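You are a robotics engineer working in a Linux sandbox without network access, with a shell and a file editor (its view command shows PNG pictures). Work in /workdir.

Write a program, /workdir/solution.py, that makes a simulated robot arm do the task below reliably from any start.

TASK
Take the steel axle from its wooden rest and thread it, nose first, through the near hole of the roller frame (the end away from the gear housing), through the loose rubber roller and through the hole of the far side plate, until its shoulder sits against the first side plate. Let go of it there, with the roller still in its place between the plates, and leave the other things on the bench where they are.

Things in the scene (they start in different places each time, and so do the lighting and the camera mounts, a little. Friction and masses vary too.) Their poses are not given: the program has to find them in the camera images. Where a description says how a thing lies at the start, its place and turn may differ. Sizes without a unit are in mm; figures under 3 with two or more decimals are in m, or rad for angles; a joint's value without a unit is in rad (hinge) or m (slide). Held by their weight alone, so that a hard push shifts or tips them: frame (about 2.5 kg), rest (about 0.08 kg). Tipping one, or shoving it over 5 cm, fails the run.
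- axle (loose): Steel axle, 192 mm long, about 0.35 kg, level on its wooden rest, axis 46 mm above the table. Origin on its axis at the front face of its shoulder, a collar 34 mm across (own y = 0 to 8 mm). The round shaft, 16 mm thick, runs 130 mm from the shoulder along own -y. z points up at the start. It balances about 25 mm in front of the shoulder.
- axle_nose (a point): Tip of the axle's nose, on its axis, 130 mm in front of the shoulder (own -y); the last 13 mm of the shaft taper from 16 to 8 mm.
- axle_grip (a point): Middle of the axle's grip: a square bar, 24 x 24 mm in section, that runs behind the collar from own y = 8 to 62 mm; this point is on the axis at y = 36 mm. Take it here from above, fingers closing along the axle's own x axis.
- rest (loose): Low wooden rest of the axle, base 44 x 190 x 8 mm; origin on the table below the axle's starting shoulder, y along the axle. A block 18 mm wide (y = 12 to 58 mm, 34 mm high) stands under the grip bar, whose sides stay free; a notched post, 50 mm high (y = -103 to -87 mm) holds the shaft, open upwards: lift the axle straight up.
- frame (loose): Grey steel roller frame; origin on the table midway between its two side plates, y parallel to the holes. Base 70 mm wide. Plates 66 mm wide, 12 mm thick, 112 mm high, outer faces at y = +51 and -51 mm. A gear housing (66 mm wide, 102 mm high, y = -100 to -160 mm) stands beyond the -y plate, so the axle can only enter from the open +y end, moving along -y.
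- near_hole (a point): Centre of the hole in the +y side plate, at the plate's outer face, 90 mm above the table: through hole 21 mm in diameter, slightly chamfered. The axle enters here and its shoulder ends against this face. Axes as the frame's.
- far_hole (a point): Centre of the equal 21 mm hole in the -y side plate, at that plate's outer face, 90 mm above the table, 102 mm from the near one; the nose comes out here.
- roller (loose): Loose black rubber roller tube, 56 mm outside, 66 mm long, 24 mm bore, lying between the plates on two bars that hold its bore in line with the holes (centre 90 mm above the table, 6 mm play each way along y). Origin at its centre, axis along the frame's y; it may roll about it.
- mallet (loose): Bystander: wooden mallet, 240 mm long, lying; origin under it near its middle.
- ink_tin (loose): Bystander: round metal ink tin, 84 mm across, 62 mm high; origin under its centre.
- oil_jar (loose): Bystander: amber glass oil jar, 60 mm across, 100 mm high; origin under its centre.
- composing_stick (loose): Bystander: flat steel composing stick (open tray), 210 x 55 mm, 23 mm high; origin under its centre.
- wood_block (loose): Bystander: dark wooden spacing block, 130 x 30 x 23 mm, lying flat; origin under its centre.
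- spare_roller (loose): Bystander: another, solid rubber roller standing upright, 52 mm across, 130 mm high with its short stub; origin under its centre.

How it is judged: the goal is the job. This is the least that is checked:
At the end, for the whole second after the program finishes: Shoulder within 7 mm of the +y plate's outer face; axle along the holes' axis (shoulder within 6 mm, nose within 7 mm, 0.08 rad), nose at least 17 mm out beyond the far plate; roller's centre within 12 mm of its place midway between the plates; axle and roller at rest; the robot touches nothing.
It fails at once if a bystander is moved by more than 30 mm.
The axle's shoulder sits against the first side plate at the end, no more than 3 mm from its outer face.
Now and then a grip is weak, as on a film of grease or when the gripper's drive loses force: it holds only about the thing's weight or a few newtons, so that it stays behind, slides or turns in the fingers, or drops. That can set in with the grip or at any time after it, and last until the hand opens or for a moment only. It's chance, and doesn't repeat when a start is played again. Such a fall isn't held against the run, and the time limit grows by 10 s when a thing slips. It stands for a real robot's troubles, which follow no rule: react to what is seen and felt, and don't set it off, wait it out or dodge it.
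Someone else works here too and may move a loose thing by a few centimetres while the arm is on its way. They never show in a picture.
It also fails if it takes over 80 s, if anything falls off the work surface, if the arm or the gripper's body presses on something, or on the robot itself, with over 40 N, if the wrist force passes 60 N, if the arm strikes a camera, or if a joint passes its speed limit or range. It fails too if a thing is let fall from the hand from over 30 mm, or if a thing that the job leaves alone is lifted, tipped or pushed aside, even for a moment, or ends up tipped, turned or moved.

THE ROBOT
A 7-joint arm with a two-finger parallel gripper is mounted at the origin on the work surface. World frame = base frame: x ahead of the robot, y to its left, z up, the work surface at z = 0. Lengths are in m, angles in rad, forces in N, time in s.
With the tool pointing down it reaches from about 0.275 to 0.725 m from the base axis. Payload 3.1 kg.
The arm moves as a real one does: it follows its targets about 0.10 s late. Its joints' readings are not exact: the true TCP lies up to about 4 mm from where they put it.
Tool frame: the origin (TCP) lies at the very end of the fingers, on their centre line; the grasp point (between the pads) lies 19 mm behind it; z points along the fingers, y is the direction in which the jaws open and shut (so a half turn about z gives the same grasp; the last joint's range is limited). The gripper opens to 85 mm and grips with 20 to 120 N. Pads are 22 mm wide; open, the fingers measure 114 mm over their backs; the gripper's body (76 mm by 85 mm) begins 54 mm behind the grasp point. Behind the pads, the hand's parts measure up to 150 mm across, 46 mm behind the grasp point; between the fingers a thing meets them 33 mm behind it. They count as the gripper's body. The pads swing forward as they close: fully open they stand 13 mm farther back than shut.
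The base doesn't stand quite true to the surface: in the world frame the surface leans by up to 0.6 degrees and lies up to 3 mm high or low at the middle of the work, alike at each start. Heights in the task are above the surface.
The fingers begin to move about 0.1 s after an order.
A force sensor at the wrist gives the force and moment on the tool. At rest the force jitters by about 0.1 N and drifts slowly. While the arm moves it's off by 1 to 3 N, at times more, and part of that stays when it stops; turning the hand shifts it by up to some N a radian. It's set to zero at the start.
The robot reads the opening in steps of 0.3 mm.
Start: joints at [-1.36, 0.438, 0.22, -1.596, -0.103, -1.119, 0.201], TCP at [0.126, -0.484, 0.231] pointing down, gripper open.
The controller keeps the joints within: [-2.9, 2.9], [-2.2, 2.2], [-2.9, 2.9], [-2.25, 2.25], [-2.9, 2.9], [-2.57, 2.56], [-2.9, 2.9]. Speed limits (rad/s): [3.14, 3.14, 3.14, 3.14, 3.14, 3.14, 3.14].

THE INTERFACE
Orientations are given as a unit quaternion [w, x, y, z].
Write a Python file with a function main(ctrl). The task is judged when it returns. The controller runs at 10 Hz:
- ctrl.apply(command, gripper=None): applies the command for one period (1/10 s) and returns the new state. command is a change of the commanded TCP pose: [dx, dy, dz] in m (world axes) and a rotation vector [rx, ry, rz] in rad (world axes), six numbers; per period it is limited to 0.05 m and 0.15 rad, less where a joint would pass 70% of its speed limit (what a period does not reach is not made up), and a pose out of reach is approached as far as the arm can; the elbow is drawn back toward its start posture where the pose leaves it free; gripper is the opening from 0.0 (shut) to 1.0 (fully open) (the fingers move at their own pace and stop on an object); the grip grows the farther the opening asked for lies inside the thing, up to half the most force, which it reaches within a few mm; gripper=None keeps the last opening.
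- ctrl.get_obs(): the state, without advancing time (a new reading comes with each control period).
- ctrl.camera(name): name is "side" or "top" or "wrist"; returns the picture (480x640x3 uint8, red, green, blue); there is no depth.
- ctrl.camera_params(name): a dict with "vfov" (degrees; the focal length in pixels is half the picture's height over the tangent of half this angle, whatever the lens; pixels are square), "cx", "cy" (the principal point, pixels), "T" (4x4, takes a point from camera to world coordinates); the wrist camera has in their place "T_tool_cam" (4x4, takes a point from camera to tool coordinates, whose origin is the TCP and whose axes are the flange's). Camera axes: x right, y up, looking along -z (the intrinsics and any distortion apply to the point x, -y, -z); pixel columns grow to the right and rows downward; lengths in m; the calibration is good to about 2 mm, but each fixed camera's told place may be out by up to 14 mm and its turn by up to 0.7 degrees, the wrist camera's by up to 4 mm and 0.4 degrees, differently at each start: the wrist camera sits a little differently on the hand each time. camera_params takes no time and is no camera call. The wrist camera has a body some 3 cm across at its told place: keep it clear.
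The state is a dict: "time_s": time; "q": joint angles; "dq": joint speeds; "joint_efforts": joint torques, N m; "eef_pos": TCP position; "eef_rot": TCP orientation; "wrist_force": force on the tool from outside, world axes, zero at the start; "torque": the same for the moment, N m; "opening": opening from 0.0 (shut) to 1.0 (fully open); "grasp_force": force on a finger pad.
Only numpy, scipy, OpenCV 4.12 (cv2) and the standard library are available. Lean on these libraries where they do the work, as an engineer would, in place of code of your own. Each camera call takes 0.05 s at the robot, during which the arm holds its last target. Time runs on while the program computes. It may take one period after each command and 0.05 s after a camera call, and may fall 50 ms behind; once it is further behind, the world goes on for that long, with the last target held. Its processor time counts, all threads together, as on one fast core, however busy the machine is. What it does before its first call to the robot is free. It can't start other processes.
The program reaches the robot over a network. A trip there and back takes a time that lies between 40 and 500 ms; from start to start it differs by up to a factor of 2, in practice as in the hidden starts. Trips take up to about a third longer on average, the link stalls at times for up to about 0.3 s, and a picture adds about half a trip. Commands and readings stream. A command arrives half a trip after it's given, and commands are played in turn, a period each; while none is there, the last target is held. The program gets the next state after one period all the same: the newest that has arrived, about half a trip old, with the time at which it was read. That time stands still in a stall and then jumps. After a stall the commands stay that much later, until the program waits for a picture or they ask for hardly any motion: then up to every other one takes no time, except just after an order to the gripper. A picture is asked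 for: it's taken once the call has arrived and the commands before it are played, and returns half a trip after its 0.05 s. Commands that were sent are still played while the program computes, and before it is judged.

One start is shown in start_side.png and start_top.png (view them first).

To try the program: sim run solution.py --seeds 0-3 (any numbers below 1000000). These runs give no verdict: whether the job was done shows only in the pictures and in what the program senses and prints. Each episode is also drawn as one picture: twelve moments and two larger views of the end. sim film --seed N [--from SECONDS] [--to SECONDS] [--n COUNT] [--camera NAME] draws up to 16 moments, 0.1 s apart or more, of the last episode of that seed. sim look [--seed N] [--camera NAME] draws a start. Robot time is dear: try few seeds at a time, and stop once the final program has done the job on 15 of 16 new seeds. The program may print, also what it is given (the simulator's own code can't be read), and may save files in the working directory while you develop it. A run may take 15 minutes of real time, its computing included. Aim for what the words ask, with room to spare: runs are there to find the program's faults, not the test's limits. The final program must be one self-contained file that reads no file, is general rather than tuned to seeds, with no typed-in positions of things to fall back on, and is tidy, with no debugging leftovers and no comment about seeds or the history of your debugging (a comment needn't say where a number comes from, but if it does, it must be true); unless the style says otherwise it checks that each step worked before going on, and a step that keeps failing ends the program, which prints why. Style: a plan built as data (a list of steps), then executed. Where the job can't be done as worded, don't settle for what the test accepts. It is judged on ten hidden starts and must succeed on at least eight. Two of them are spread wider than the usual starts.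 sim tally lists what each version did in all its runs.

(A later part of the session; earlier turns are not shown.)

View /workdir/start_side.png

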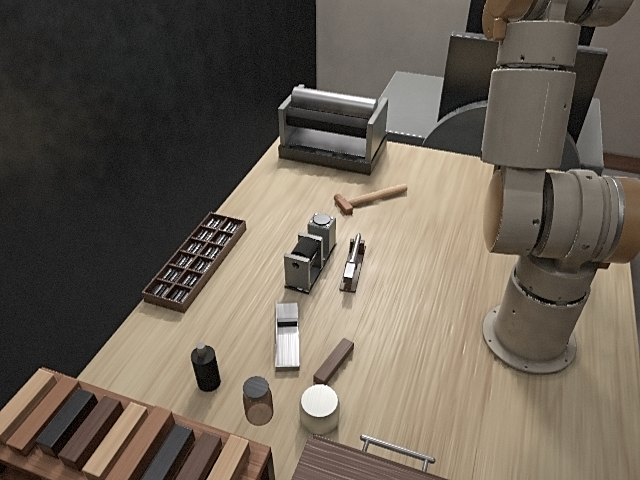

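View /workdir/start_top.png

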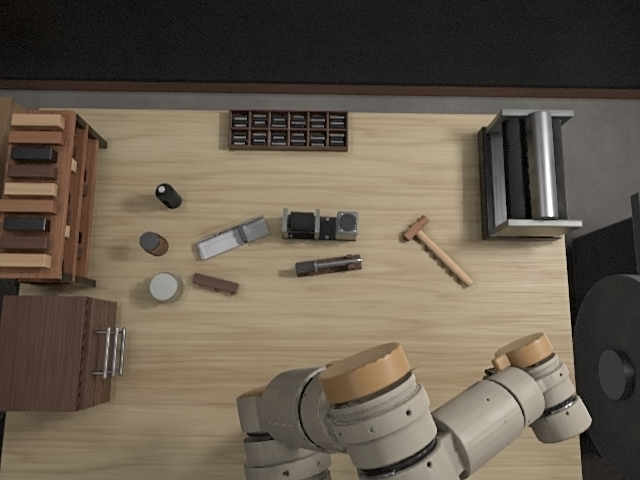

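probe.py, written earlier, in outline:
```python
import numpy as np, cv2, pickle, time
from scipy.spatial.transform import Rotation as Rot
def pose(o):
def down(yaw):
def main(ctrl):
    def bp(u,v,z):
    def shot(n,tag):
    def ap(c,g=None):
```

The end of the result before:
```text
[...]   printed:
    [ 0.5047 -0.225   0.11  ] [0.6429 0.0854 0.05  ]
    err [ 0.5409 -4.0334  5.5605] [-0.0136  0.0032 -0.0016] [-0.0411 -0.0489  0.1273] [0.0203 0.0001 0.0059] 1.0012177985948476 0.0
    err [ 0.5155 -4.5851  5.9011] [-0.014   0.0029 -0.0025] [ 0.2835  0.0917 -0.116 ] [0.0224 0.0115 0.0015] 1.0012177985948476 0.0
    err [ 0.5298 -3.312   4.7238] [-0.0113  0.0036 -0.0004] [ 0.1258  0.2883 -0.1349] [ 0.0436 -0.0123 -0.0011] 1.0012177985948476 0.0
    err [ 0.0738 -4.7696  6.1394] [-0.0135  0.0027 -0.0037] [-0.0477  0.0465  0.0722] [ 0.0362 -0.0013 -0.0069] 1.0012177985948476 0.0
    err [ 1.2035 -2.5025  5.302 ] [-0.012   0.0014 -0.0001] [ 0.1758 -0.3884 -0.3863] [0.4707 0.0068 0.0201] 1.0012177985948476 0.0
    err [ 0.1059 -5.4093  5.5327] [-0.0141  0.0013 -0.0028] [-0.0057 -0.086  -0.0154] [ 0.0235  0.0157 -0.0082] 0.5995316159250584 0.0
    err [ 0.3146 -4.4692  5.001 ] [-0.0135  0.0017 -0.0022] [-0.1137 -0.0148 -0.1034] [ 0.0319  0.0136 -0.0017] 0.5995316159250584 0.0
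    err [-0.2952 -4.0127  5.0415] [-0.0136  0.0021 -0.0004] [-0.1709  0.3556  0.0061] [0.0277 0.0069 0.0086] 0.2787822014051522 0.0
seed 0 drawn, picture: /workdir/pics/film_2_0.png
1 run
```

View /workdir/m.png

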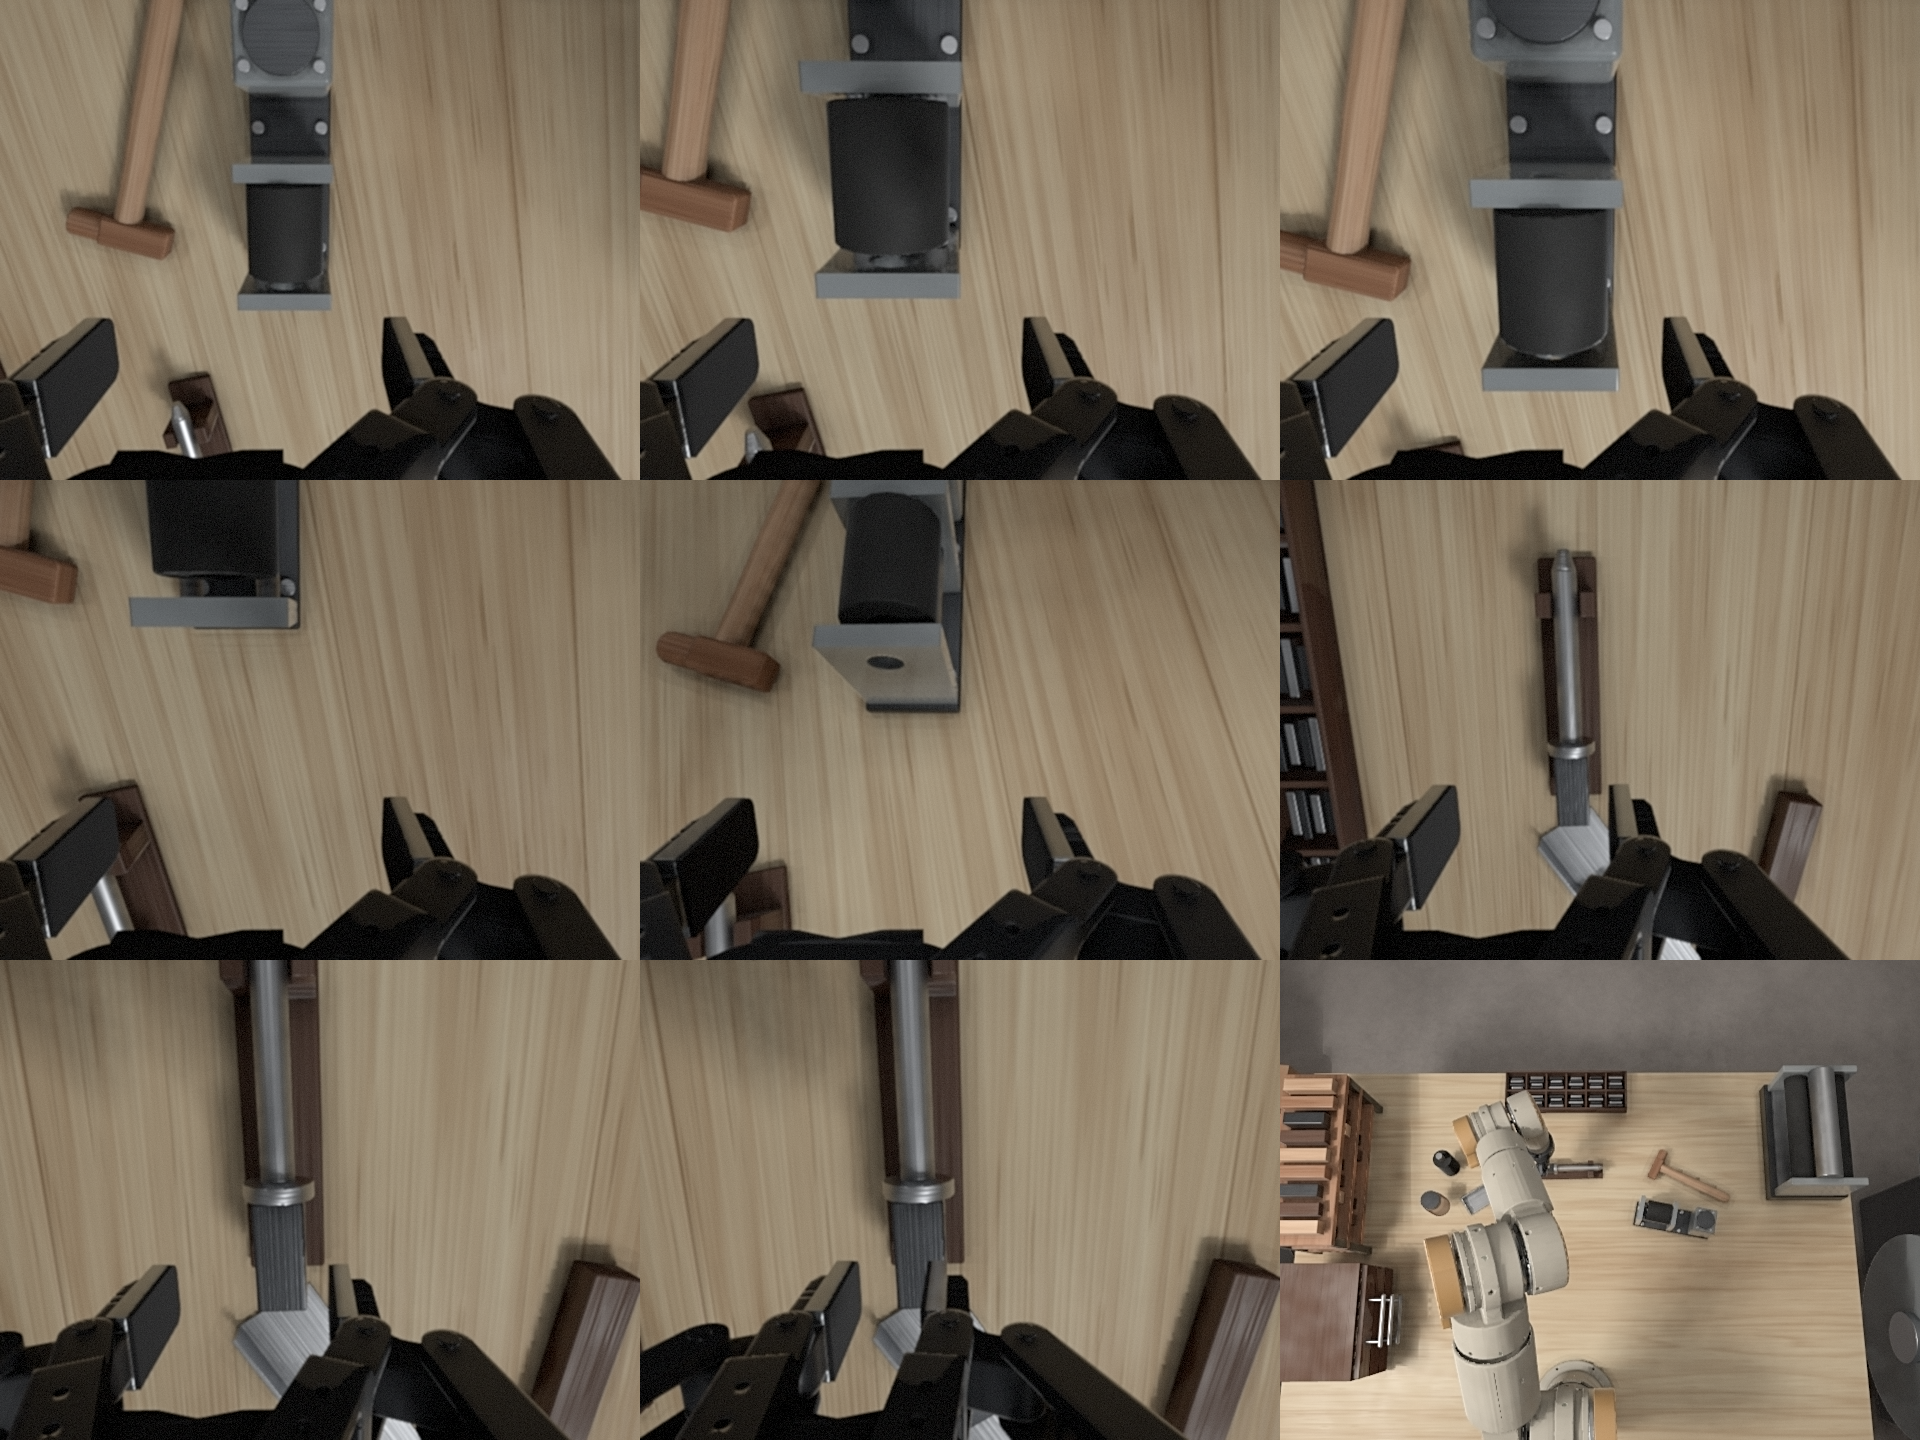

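```bash
cd /workdir; python3 -c "
import pickle,cv2,numpy as np
from probe import *
P,s,l=pickle.load(open('d/p0.pkl','rb'))
np.set_printoptions(precision=2,suppress=True,linewidth=200)
for p,R,o in l[10:100]:
    print('%.2f'%o['time_s'],p*1000,(o['eef_pos']-p)*1000,Rot.from_matrix(pose(o)[:3,:3]@R.T).as_rotvec()*1000,o['wrist_force'],np.abs(o['dq']).max().round(3))
a=cv2.resize(s[3][2][0:320,120:360,::-1],None,fx=3,fy=3,interpolation=cv2.INTER_CUBIC)
b=cv2.resize(s[8][2][40:360,170:410,::-1],None,fx=3,fy=3,interpolation=cv2.INTER_CUBIC)
c=cv2.resize(s[7][2][40:360,230:370,::-1],None,fx=3,fy=3,interpolation=cv2.INTER_CUBIC)
cv2.imwrite('m.png',np.hstack([a,b,c]))"
```

View /workdir/m.png

```text
1.68 [ 263.14 -387.4   234.57] [-53.9  -39.97   1.91] [-10.49   1.21  60.82] [-0.6  -0.58  0.  ] 0.656
1.77 [ 283.73 -373.55  235.88] [-56.95 -41.72   1.9 ] [-10.88   2.08  61.93] [-0.65  0.81 -0.19] 0.707
1.88 [ 304.66 -359.48  237.22] [-59.4  -43.31   1.91] [-11.67   2.23  61.26] [-0.46 -0.31  0.14] 0.747
1.98 [ 325.71 -345.33  238.57] [-59.24 -44.19   1.76] [-12.53  -0.32  61.95] [-0.23 -0.89  0.13] 0.777
2.08 [ 346.65 -331.25  239.9 ] [-58.8  -43.6    0.85] [-11.41  -2.61  61.75] [ 0.21 -0.5  -0.04] 0.795
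2.17 [ 367.23 -317.41  241.22] [-59.94 -41.52   0.03] [-8.01  0.14 61.43] [-1.28  0.16 -0.45] 0.801
2.27 [ 387.24 -303.95  242.5 ] [-58.46 -41.59   2.29] [-12.01  -2.4   60.7 ] [0.61 0.56 0.47] 0.796
2.37 [ 406.44 -291.04  243.72] [-58.18 -41.98   3.53] [-13.83  -3.93  61.14] [-0.61  0.12 -0.19] 0.778
2.48 [ 424.6  -278.83  244.88] [-54.29 -39.16   3.63] [-13.27  -3.36  56.84] [-0.52  0.23 -0.21] 0.749
2.58 [ 441.49 -267.48  245.96] [-51.38 -37.13   3.69] [-12.86  -2.88  53.81] [-0.38 -0.24  0.32] 0.711
2.67 [ 456.88 -257.13  246.94] [-47.76 -34.68   3.87] [-12.63  -2.54  50.05] [ 0.37  0.29 -0.34] 0.664
2.77 [ 470.54 -247.95  247.82] [-43.5  -31.78   4.08] [-12.42  -2.17  45.54] [ 0.77  0.35 -1.16] 0.61
2.88 [ 482.23 -240.09  248.56] [-38.58 -28.43   4.3 ] [-12.24  -1.8   40.27] [ 0.47 -0.42 -0.19] 0.549
2.98 [ 491.72 -233.71  249.17] [-33.   -24.63   4.57] [-12.12  -1.47  34.25] [ 0.38 -0.18  0.07] 0.482
3.08 [ 498.79 -228.95  249.62] [-26.77 -20.4    4.87] [-12.05  -1.17  27.46] [0.31 0.69 0.4 ] 0.411
3.17 [ 503.2  -225.99  249.9 ] [-19.88 -15.72   5.22] [-12.03  -0.93  19.91] [ 0.03 -0.04 -0.46] 0.334
3.27 [ 504.72 -224.97  250.  ] [-12.4  -10.68   5.66] [-12.29  -0.26  11.72] [0.27 0.23 0.15] 0.255
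3.38 [ 504.72 -224.97  250.  ] [-5.34 -6.67  5.91] [-12.82   0.76   5.12] [ 0.07 -0.31 -0.21] 0.167
3.48 [ 504.72 -224.97  250.  ] [-1.18 -4.32  5.62] [-12.53   1.71   1.09] [ 0.43  0.31 -0.01] 0.075
3.58 [ 504.72 -224.97  250.  ] [-0.08 -3.85  5.44] [-12.59   2.78  -1.01] [-0.06 -0.04 -0.18] 0.019
3.67 [ 504.72 -224.97  250.  ] [ 0.12 -3.82  5.49] [-12.56   2.95  -1.23] [-0.15  0.1  -0.17] 0.009
3.77 [ 504.72 -224.97  250.  ] [ 0.48 -3.63  5.57] [-12.52   2.7   -0.8 ] [-0.09 -0.17 -0.11] 0.009
3.88 [ 504.72 -224.97  250.  ] [ 0.91 -3.27  5.54] [-12.41   2.53  -0.07] [ 0.1  -0.25 -0.04] 0.009
3.98 [ 504.72 -224.97  250.  ] [ 0.92 -3.37  5.51] [-12.81   2.76  -0.27] [ 0.1  -0.16  0.02] 0.023
4.08 [ 504.72 -224.97  250.  ] [ 0.54 -4.03  5.56] [-13.65   3.19  -1.57] [-0.04 -0.05  0.13] 0.017
4.52 [ 504.72 -221.26  242.59] [ 0.32 -8.31 13.06] [-14.77   3.55  -0.53] [-0.02 -0.11 -0.27] 0.015
4.62 [ 504.72 -212.    224.07] [  0.36 -17.19  31.48] [-13.74   3.4   -0.75] [-0.09 -0.24 -0.26] 0.004
4.72 [ 504.72 -199.97  200.  ] [  0.38 -29.16  55.29] [-14.34   3.4   -0.71] [-0.62 -0.54  1.05] 0.102
4.82 [ 504.72 -187.93  175.93] [  2.74 -37.77  71.17] [-16.61  -3.34  -3.06] [ 0.68 -1.42  1.5 ] 0.471
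4.92 [ 504.72 -178.67  157.41] [  2.   -36.55  69.54] [-14.82  -0.59  -2.41] [ 0.54 -0.51  1.13] 0.648
5.02 [ 504.72 -174.97  150.  ] [  1.53 -26.7   52.26] [-11.46   1.52  -1.85] [ 0.64 -0.77 -0.11] 0.677
5.12 [ 504.72 -174.97  150.  ] [  0.82 -13.37  28.55] [-7.65  4.01 -1.45] [-0.84  0.56 -1.18] 0.551
5.22 [ 504.72 -174.97  150.  ] [-0.08 -4.4  11.52] [-6.81  7.22  0.84] [ 0.6   0.11 -1.25] 0.28
5.32 [ 504.72 -174.97  150.  ] [ 0.19 -1.75  5.31] [-8.28  6.6   0.99] [ 0.18  0.47 -1.37] 0.072
5.42 [ 504.72 -174.97  150.  ] [ 0.98 -3.61  5.99] [-11.51   3.05  -1.3 ] [ 0.29 -0.31  0.29] 0.023
5.52 [ 504.72 -174.97  150.  ] [ 0.67 -4.12  5.68] [-11.96   3.23  -2.22] [-0.23 -0.31  0.1 ] 0.012
5.62 [ 504.72 -174.97  150.  ] [ 0.57 -4.7   5.77] [-12.76   2.84  -3.1 ] [-0.2  -0.02  0.11] 0.013
5.72 [ 504.72 -174.97  150.  ] [ 0.71 -4.67  6.  ] [-13.55   2.41  -2.78] [ 0.29 -0.04 -0.  ] 0.014
5.82 [ 504.72 -174.97  150.  ] [ 0.52 -4.59  5.9 ] [-14.02   2.87  -2.54] [ 0.28  0.09 -0.12] 0.013
6.26 [ 504.72 -187.93  150.  ] [0.05 8.71 5.72] [-14.01   3.6   -0.45] [ 0.07 -0.14 -0.01] 0.012
6.36 [ 504.72 -212.    150.  ] [-0.09 32.94  5.35] [-13.42   4.17  -0.63] [ 0.26 -0.05 -0.16] 0.002
6.46 [ 504.72 -224.97  150.  ] [ 0.15 45.78  4.87] [-12.45   4.41   6.7 ] [-0.64  1.57 -0.18] 0.169
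6.56 [ 504.72 -224.97  150.  ] [ 1.7  33.03  4.81] [-11.26   1.35   8.37] [-1.08  0.43 -0.07] 0.397
6.66 [ 504.72 -224.97  150.  ] [0.58 8.69 4.48] [-11.78   1.46  -3.46] [ 1.1  -1.79 -0.13] 0.344
6.76 [ 504.72 -224.97  150.  ] [-0.38 -4.18  4.11] [-12.45   2.86  -7.61] [-0.28 -2.19  0.18] 0.1
6.86 [ 504.72 -224.97  150.  ] [ 0.24 -3.12  4.4 ] [-11.05   3.1   -2.52] [0.2  0.46 0.59] 0.036
6.95 [ 504.72 -224.97  150.  ] [-0.29 -3.3   4.06] [-10.73   4.55  -1.97] [-0.5  -0.36  0.06] 0.016
7.05 [ 504.72 -224.97  150.  ] [ 0.06 -2.92  4.36] [-11.     4.36  -0.41] [0.28 0.12 0.18] 0.006
7.16 [ 504.72 -224.97  150.  ] [ 0.06 -3.7   4.63] [-11.52   4.09  -1.32] [-0.07 -0.19  0.53] 0.01
7.26 [ 504.72 -224.97  150.  ] [ 0.53 -3.31  4.72] [-11.33   3.57  -0.37] [ 0.13  0.29 -0.13] 0.007
7.70 [ 504.72 -218.32  150.  ] [  0.03 -11.41   5.12] [-12.87   3.65  -2.03] [0.24 0.03 0.03] 0.003
7.80 [ 504.72 -201.18  150.  ] [  0.14 -28.26   5.14] [-12.98   3.69  -1.43] [0.5  0.34 0.06] 0.01
7.90 [ 504.72 -177.73  150.  ] [  0.35 -50.74   5.18] [-13.86   4.26  -0.69] [-0.25 -0.55  0.02] 0.104
8.00 [ 504.72 -152.2   150.  ] [  0.08 -69.25   5.68] [-16.04   6.39  -3.23] [-0.72 -2.18  0.26] 0.243
8.10 [ 504.72 -128.76  150.  ] [ -0.11 -73.23   5.39] [-14.65   6.15  -2.41] [ 0.09 -0.56  0.35] 0.424
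8.20 [ 504.72 -111.61  150.  ] [  0.28 -65.66   5.85] [-14.73   5.83   0.57] [-0.69  0.01  0.32] 0.485
8.30 [ 504.72 -104.97  150.  ] [  0.71 -46.49   6.22] [-14.75   5.11   3.21] [ 0.82 -0.12  0.08] 0.476
8.40 [ 504.72 -104.97  150.  ] [  0.87 -23.5    6.4 ] [-14.55   4.8    6.08] [0.16 0.41 0.78] 0.385
8.50 [ 504.72 -104.97  150.  ] [ 1.13 -7.51  6.48] [-14.07   4.13   8.65] [0.29 1.75 0.1 ] 0.204
8.60 [ 504.72 -104.97  150.  ] [ 1.02 -2.68  6.18] [-13.82   3.53   5.9 ] [ 0.18  0.53 -0.1 ] 0.039
8.70 [ 504.72 -104.97  150.  ] [ 0.45 -4.36  6.14] [-14.61   3.43   0.57] [-0.03 -0.91  0.06] 0.022
8.80 [ 504.72 -104.97  150.  ] [ 0.6  -3.95  6.12] [-13.85   2.78  -0.01] [ 0.37  0.1  -0.  ] 0.01
8.90 [ 504.72 -104.97  150.  ] [ 0.43 -4.26  6.13] [-13.7    2.68  -1.35] [-0.03 -0.07 -0.03] 0.008
9.00 [ 504.72 -104.97  150.  ] [ 0.23 -4.54  6.1 ] [-13.53   2.7   -2.64] [-0.   -0.3   0.04] 0.01
9.10 [ 504.72 -104.97  150.  ] [ 0.07 -4.77  6.14] [-13.48   2.65  -3.7 ] [-0.05  0.05  0.07] 0.008
9.53 [ 504.72 -104.28  150.  ] [-0.22 -4.84  6.16] [ 3.75  2.95 -1.41] [ 0.39 -0.25 -0.23] 0.003
9.63 [ 504.72 -102.44  150.  ] [-0.22 -6.58  6.03] [49.74  3.13 -1.2 ] [ 0.43 -0.15  0.13] 0.011
9.73 [504.72 -99.78 150.  ] [-0.19 -8.95  5.44] [114.7    2.94  -4.5 ] [-0.17 -0.67 -0.4 ] 0.191
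9.83 [504.72 -96.63 150.  ] [  2.62 -12.73   6.7 ] [169.02  -3.04  -9.19] [ 0.7  -1.3   0.64] 0.461
9.93 [504.72 -93.31 150.  ] [  2.77 -14.12   6.91] [202.9   -3.53  -9.58] [-0.51 -0.44 -0.33] 0.757
10.03 [504.72 -90.15 150.  ] [  2.38 -13.62   6.77] [214.41  -2.51  -8.19] [ 0.36  0.53 -0.61] 0.96
10.13 [504.72 -87.49 150.  ] [  2.38 -11.93   6.66] [202.95  -1.89  -5.87] [ 0.6  -0.06 -0.85] 1.038
10.23 [504.72 -85.65 150.  ] [ 3.2  -8.9   6.17] [169.44  -3.14  -2.35] [-1.01  0.59  0.19] 0.987
10.33 [504.72 -84.97 150.  ] [ 4.71 -4.42  5.28] [113.98  -5.68   2.35] [ 0.6   0.29 -0.65] 0.826
10.43 [504.72 -84.97 150.  ] [ 4.29 -0.92  4.43] [52.54 -3.76  4.7 ] [ 0.56  0.53 -0.41] 0.583
10.53 [504.72 -84.97 150.  ] [3.32 1.46 3.2 ] [12.85 -0.87  7.09] [ 0.26  0.48 -0.56] 0.281
10.63 [504.72 -84.97 150.  ] [2.35 0.77 3.48] [-4.36  0.53  4.94] [ 0.38 -0.19 -0.38] 0.069
10.73 [504.72 -84.97 150.  ] [ 1.83 -2.01  4.97] [-9.2  -0.39 -0.2 ] [ 0.11 -1.11  0.01] 0.019
10.83 [504.72 -84.97 150.  ] [ 1.75 -1.9   5.03] [-10.15   0.07   0.19] [ 0.05 -0.06 -0.25] 0.01
10.93 [504.72 -84.97 150.  ] [ 1.48 -2.35  5.21] [-11.25   0.76  -0.23] [ 0.16 -0.35 -0.55] 0.008
11.03 [504.72 -84.97 150.  ] [ 1.48 -2.53  5.39] [-11.67   0.73  -0.35] [ 0.14 -0.48 -0.17] 0.008
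11.13 [504.72 -84.97 150.  ] [ 1.2 -2.5  5.3] [-11.98   1.42  -0.09] [ 0.18 -0.39 -0.39] 0.011
11.57 [507.94 -82.16 151.16] [-2.86 -6.81  4.13] [-24.61   1.49  -6.49] [ 0.03 -0.17 -0.27] 0.002
11.68 [516.76 -74.47 154.36] [-11.72 -14.54   0.92] [-56.48  -1.35 -17.75] [-0.02 -0.46 -0.37] 0.001
11.78 [529.94 -62.99 159.13] [-25.63 -26.95  -3.66] [-105.22   -2.76  -34.11] [ 0.34 -0.01 -0.01] 0.149
11.88 [546.24 -48.79 165.03] [-40.75 -39.75  -9.49] [-152.96    2.05  -47.42] [-1.82 -1.72 -1.42] 0.344
11.97 [564.4  -32.96 171.6 ] [-47.95 -45.55 -12.66] [-181.86   -3.44  -56.88] [ 0.01 -0.89 -0.75] 0.545
12.07 [583.19 -16.6  178.4 ] [-52.91 -50.32 -14.3 ] [-200.81   -6.06  -64.3 ] [-0.06  0.07 -0.53] 0.676
12.18 [601.36  -0.77 184.97] [-54.46 -52.03 -14.93] [-207.     -7.17  -67.37] [ 0.14 -0.48 -0.65] 0.73
12.28 [617.65  13.43 190.87] [-52.4  -50.62 -14.01] [-200.21   -7.59  -66.  ] [-0.27  0.74 -1.14] 0.795
```

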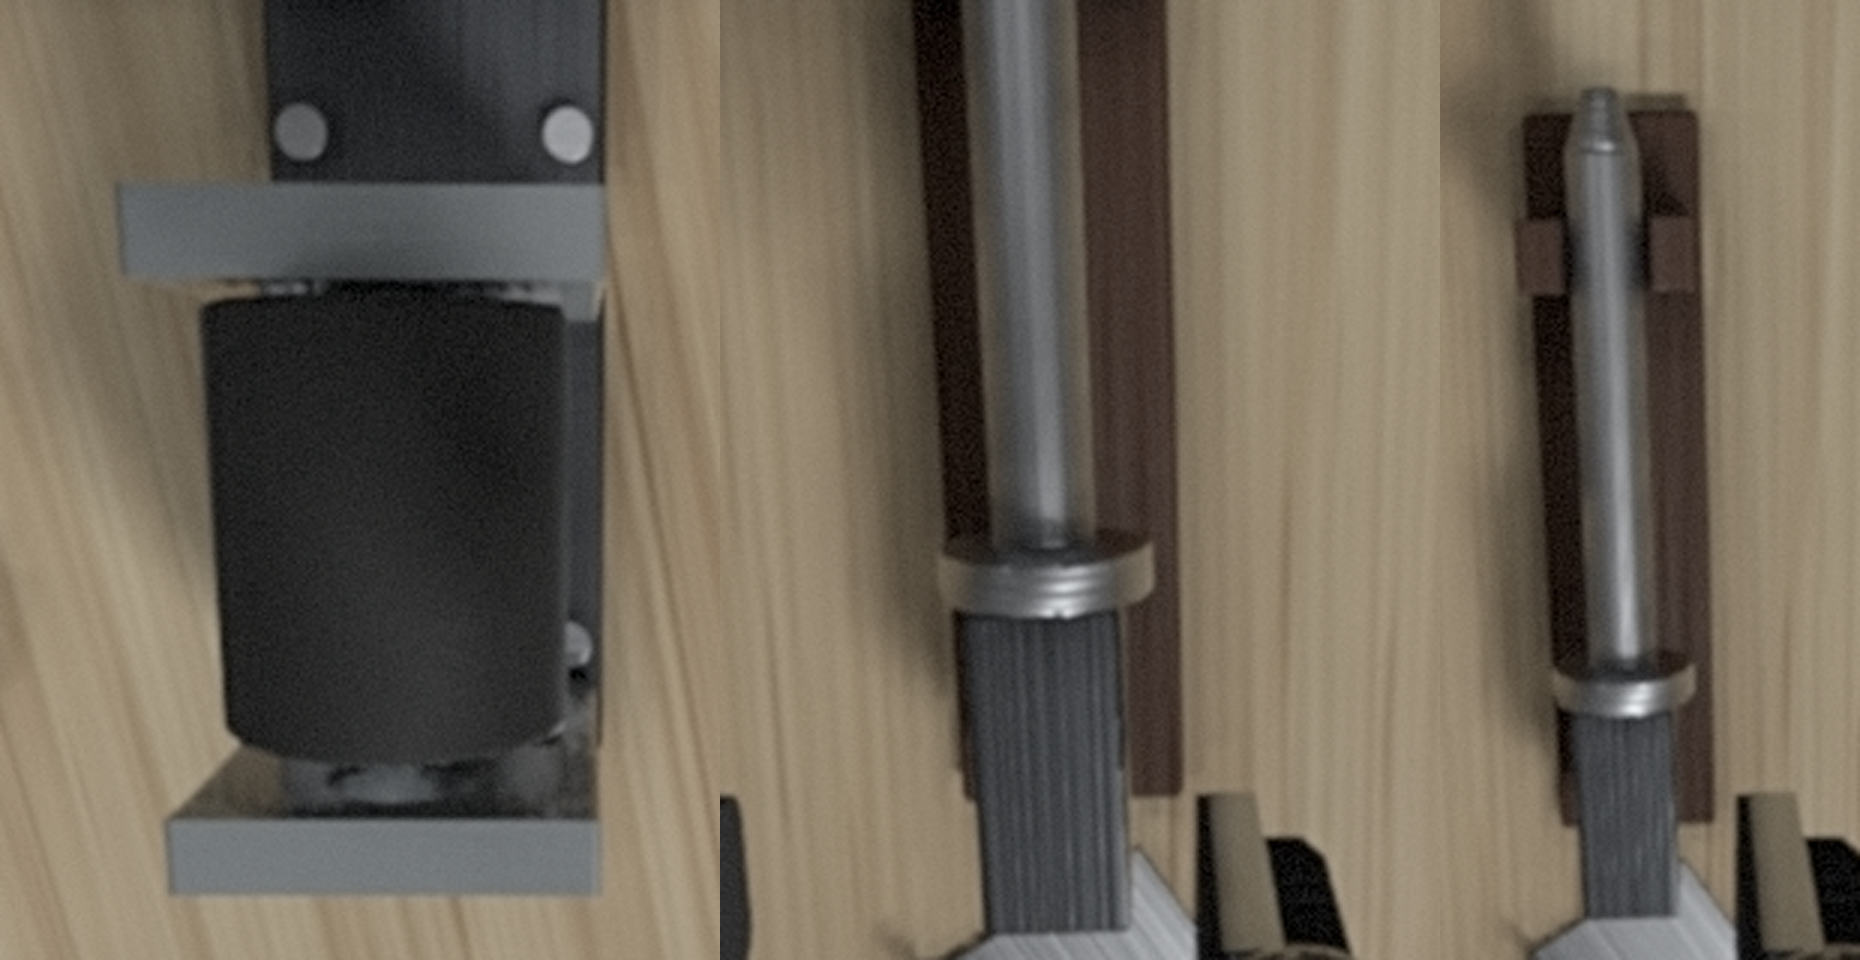

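```bash
cd /workdir; cat > t1.py <<'E'
import pickle,cv2,numpy as np
P,s,l=pickle.load(open('d/p0.pkl','rb'))
def feats(im):
    im=cv2.GaussianBlur(im.astype(np.float32),(0,0),0.7)
    v=im.sum(2)+10; warm=(im[...,0]-im[...,2])/v
    return warm,v
ims=[cv2.imread(f'pics/look_{i}.png')[150:330,180:480,::-1] for i in (8,9,13,22,24,31)]
rows=[]
for im in ims:
    w,v=feats(im); g=np.clip(1-w/np.median(w),0,1); d=np.clip(v/np.median(v),0,1.3)/1.3
    print(np.median(w))
    rows.append(cv2.resize(np.hstack([im[...,::-1],cv2.cvtColor((g*255).astype('u1'),8),cv2.cvtColor((d*255).astype('u1'),8)]),None,fx=2,fy=2))
cv2.imwrite('m.png',np.vstack(rows[:5]))
a=s[2][2][290:480,0:200,::-1]; b=s[2][2][290:480,330:530,::-1]
c=s[8][2][290:480,30:230,::-1]; d=s[8][2][290:480,280:480,::-1]
cv2.imwrite('m2.png',cv2.resize((255*(np.vstack([np.hstack([a,b]),np.hstack([c,d])])/255.)**.6).astype('u1'),None,fx=4,fy=4,interpolation=cv2.INTER_CUBIC))
E
python3 t1.py
```

View /workdir/m.png

View /workdir/m2.png

```text
0.10678826
0.10773804
0.10309202
0.1000571
0.09179309
0.101338595
```

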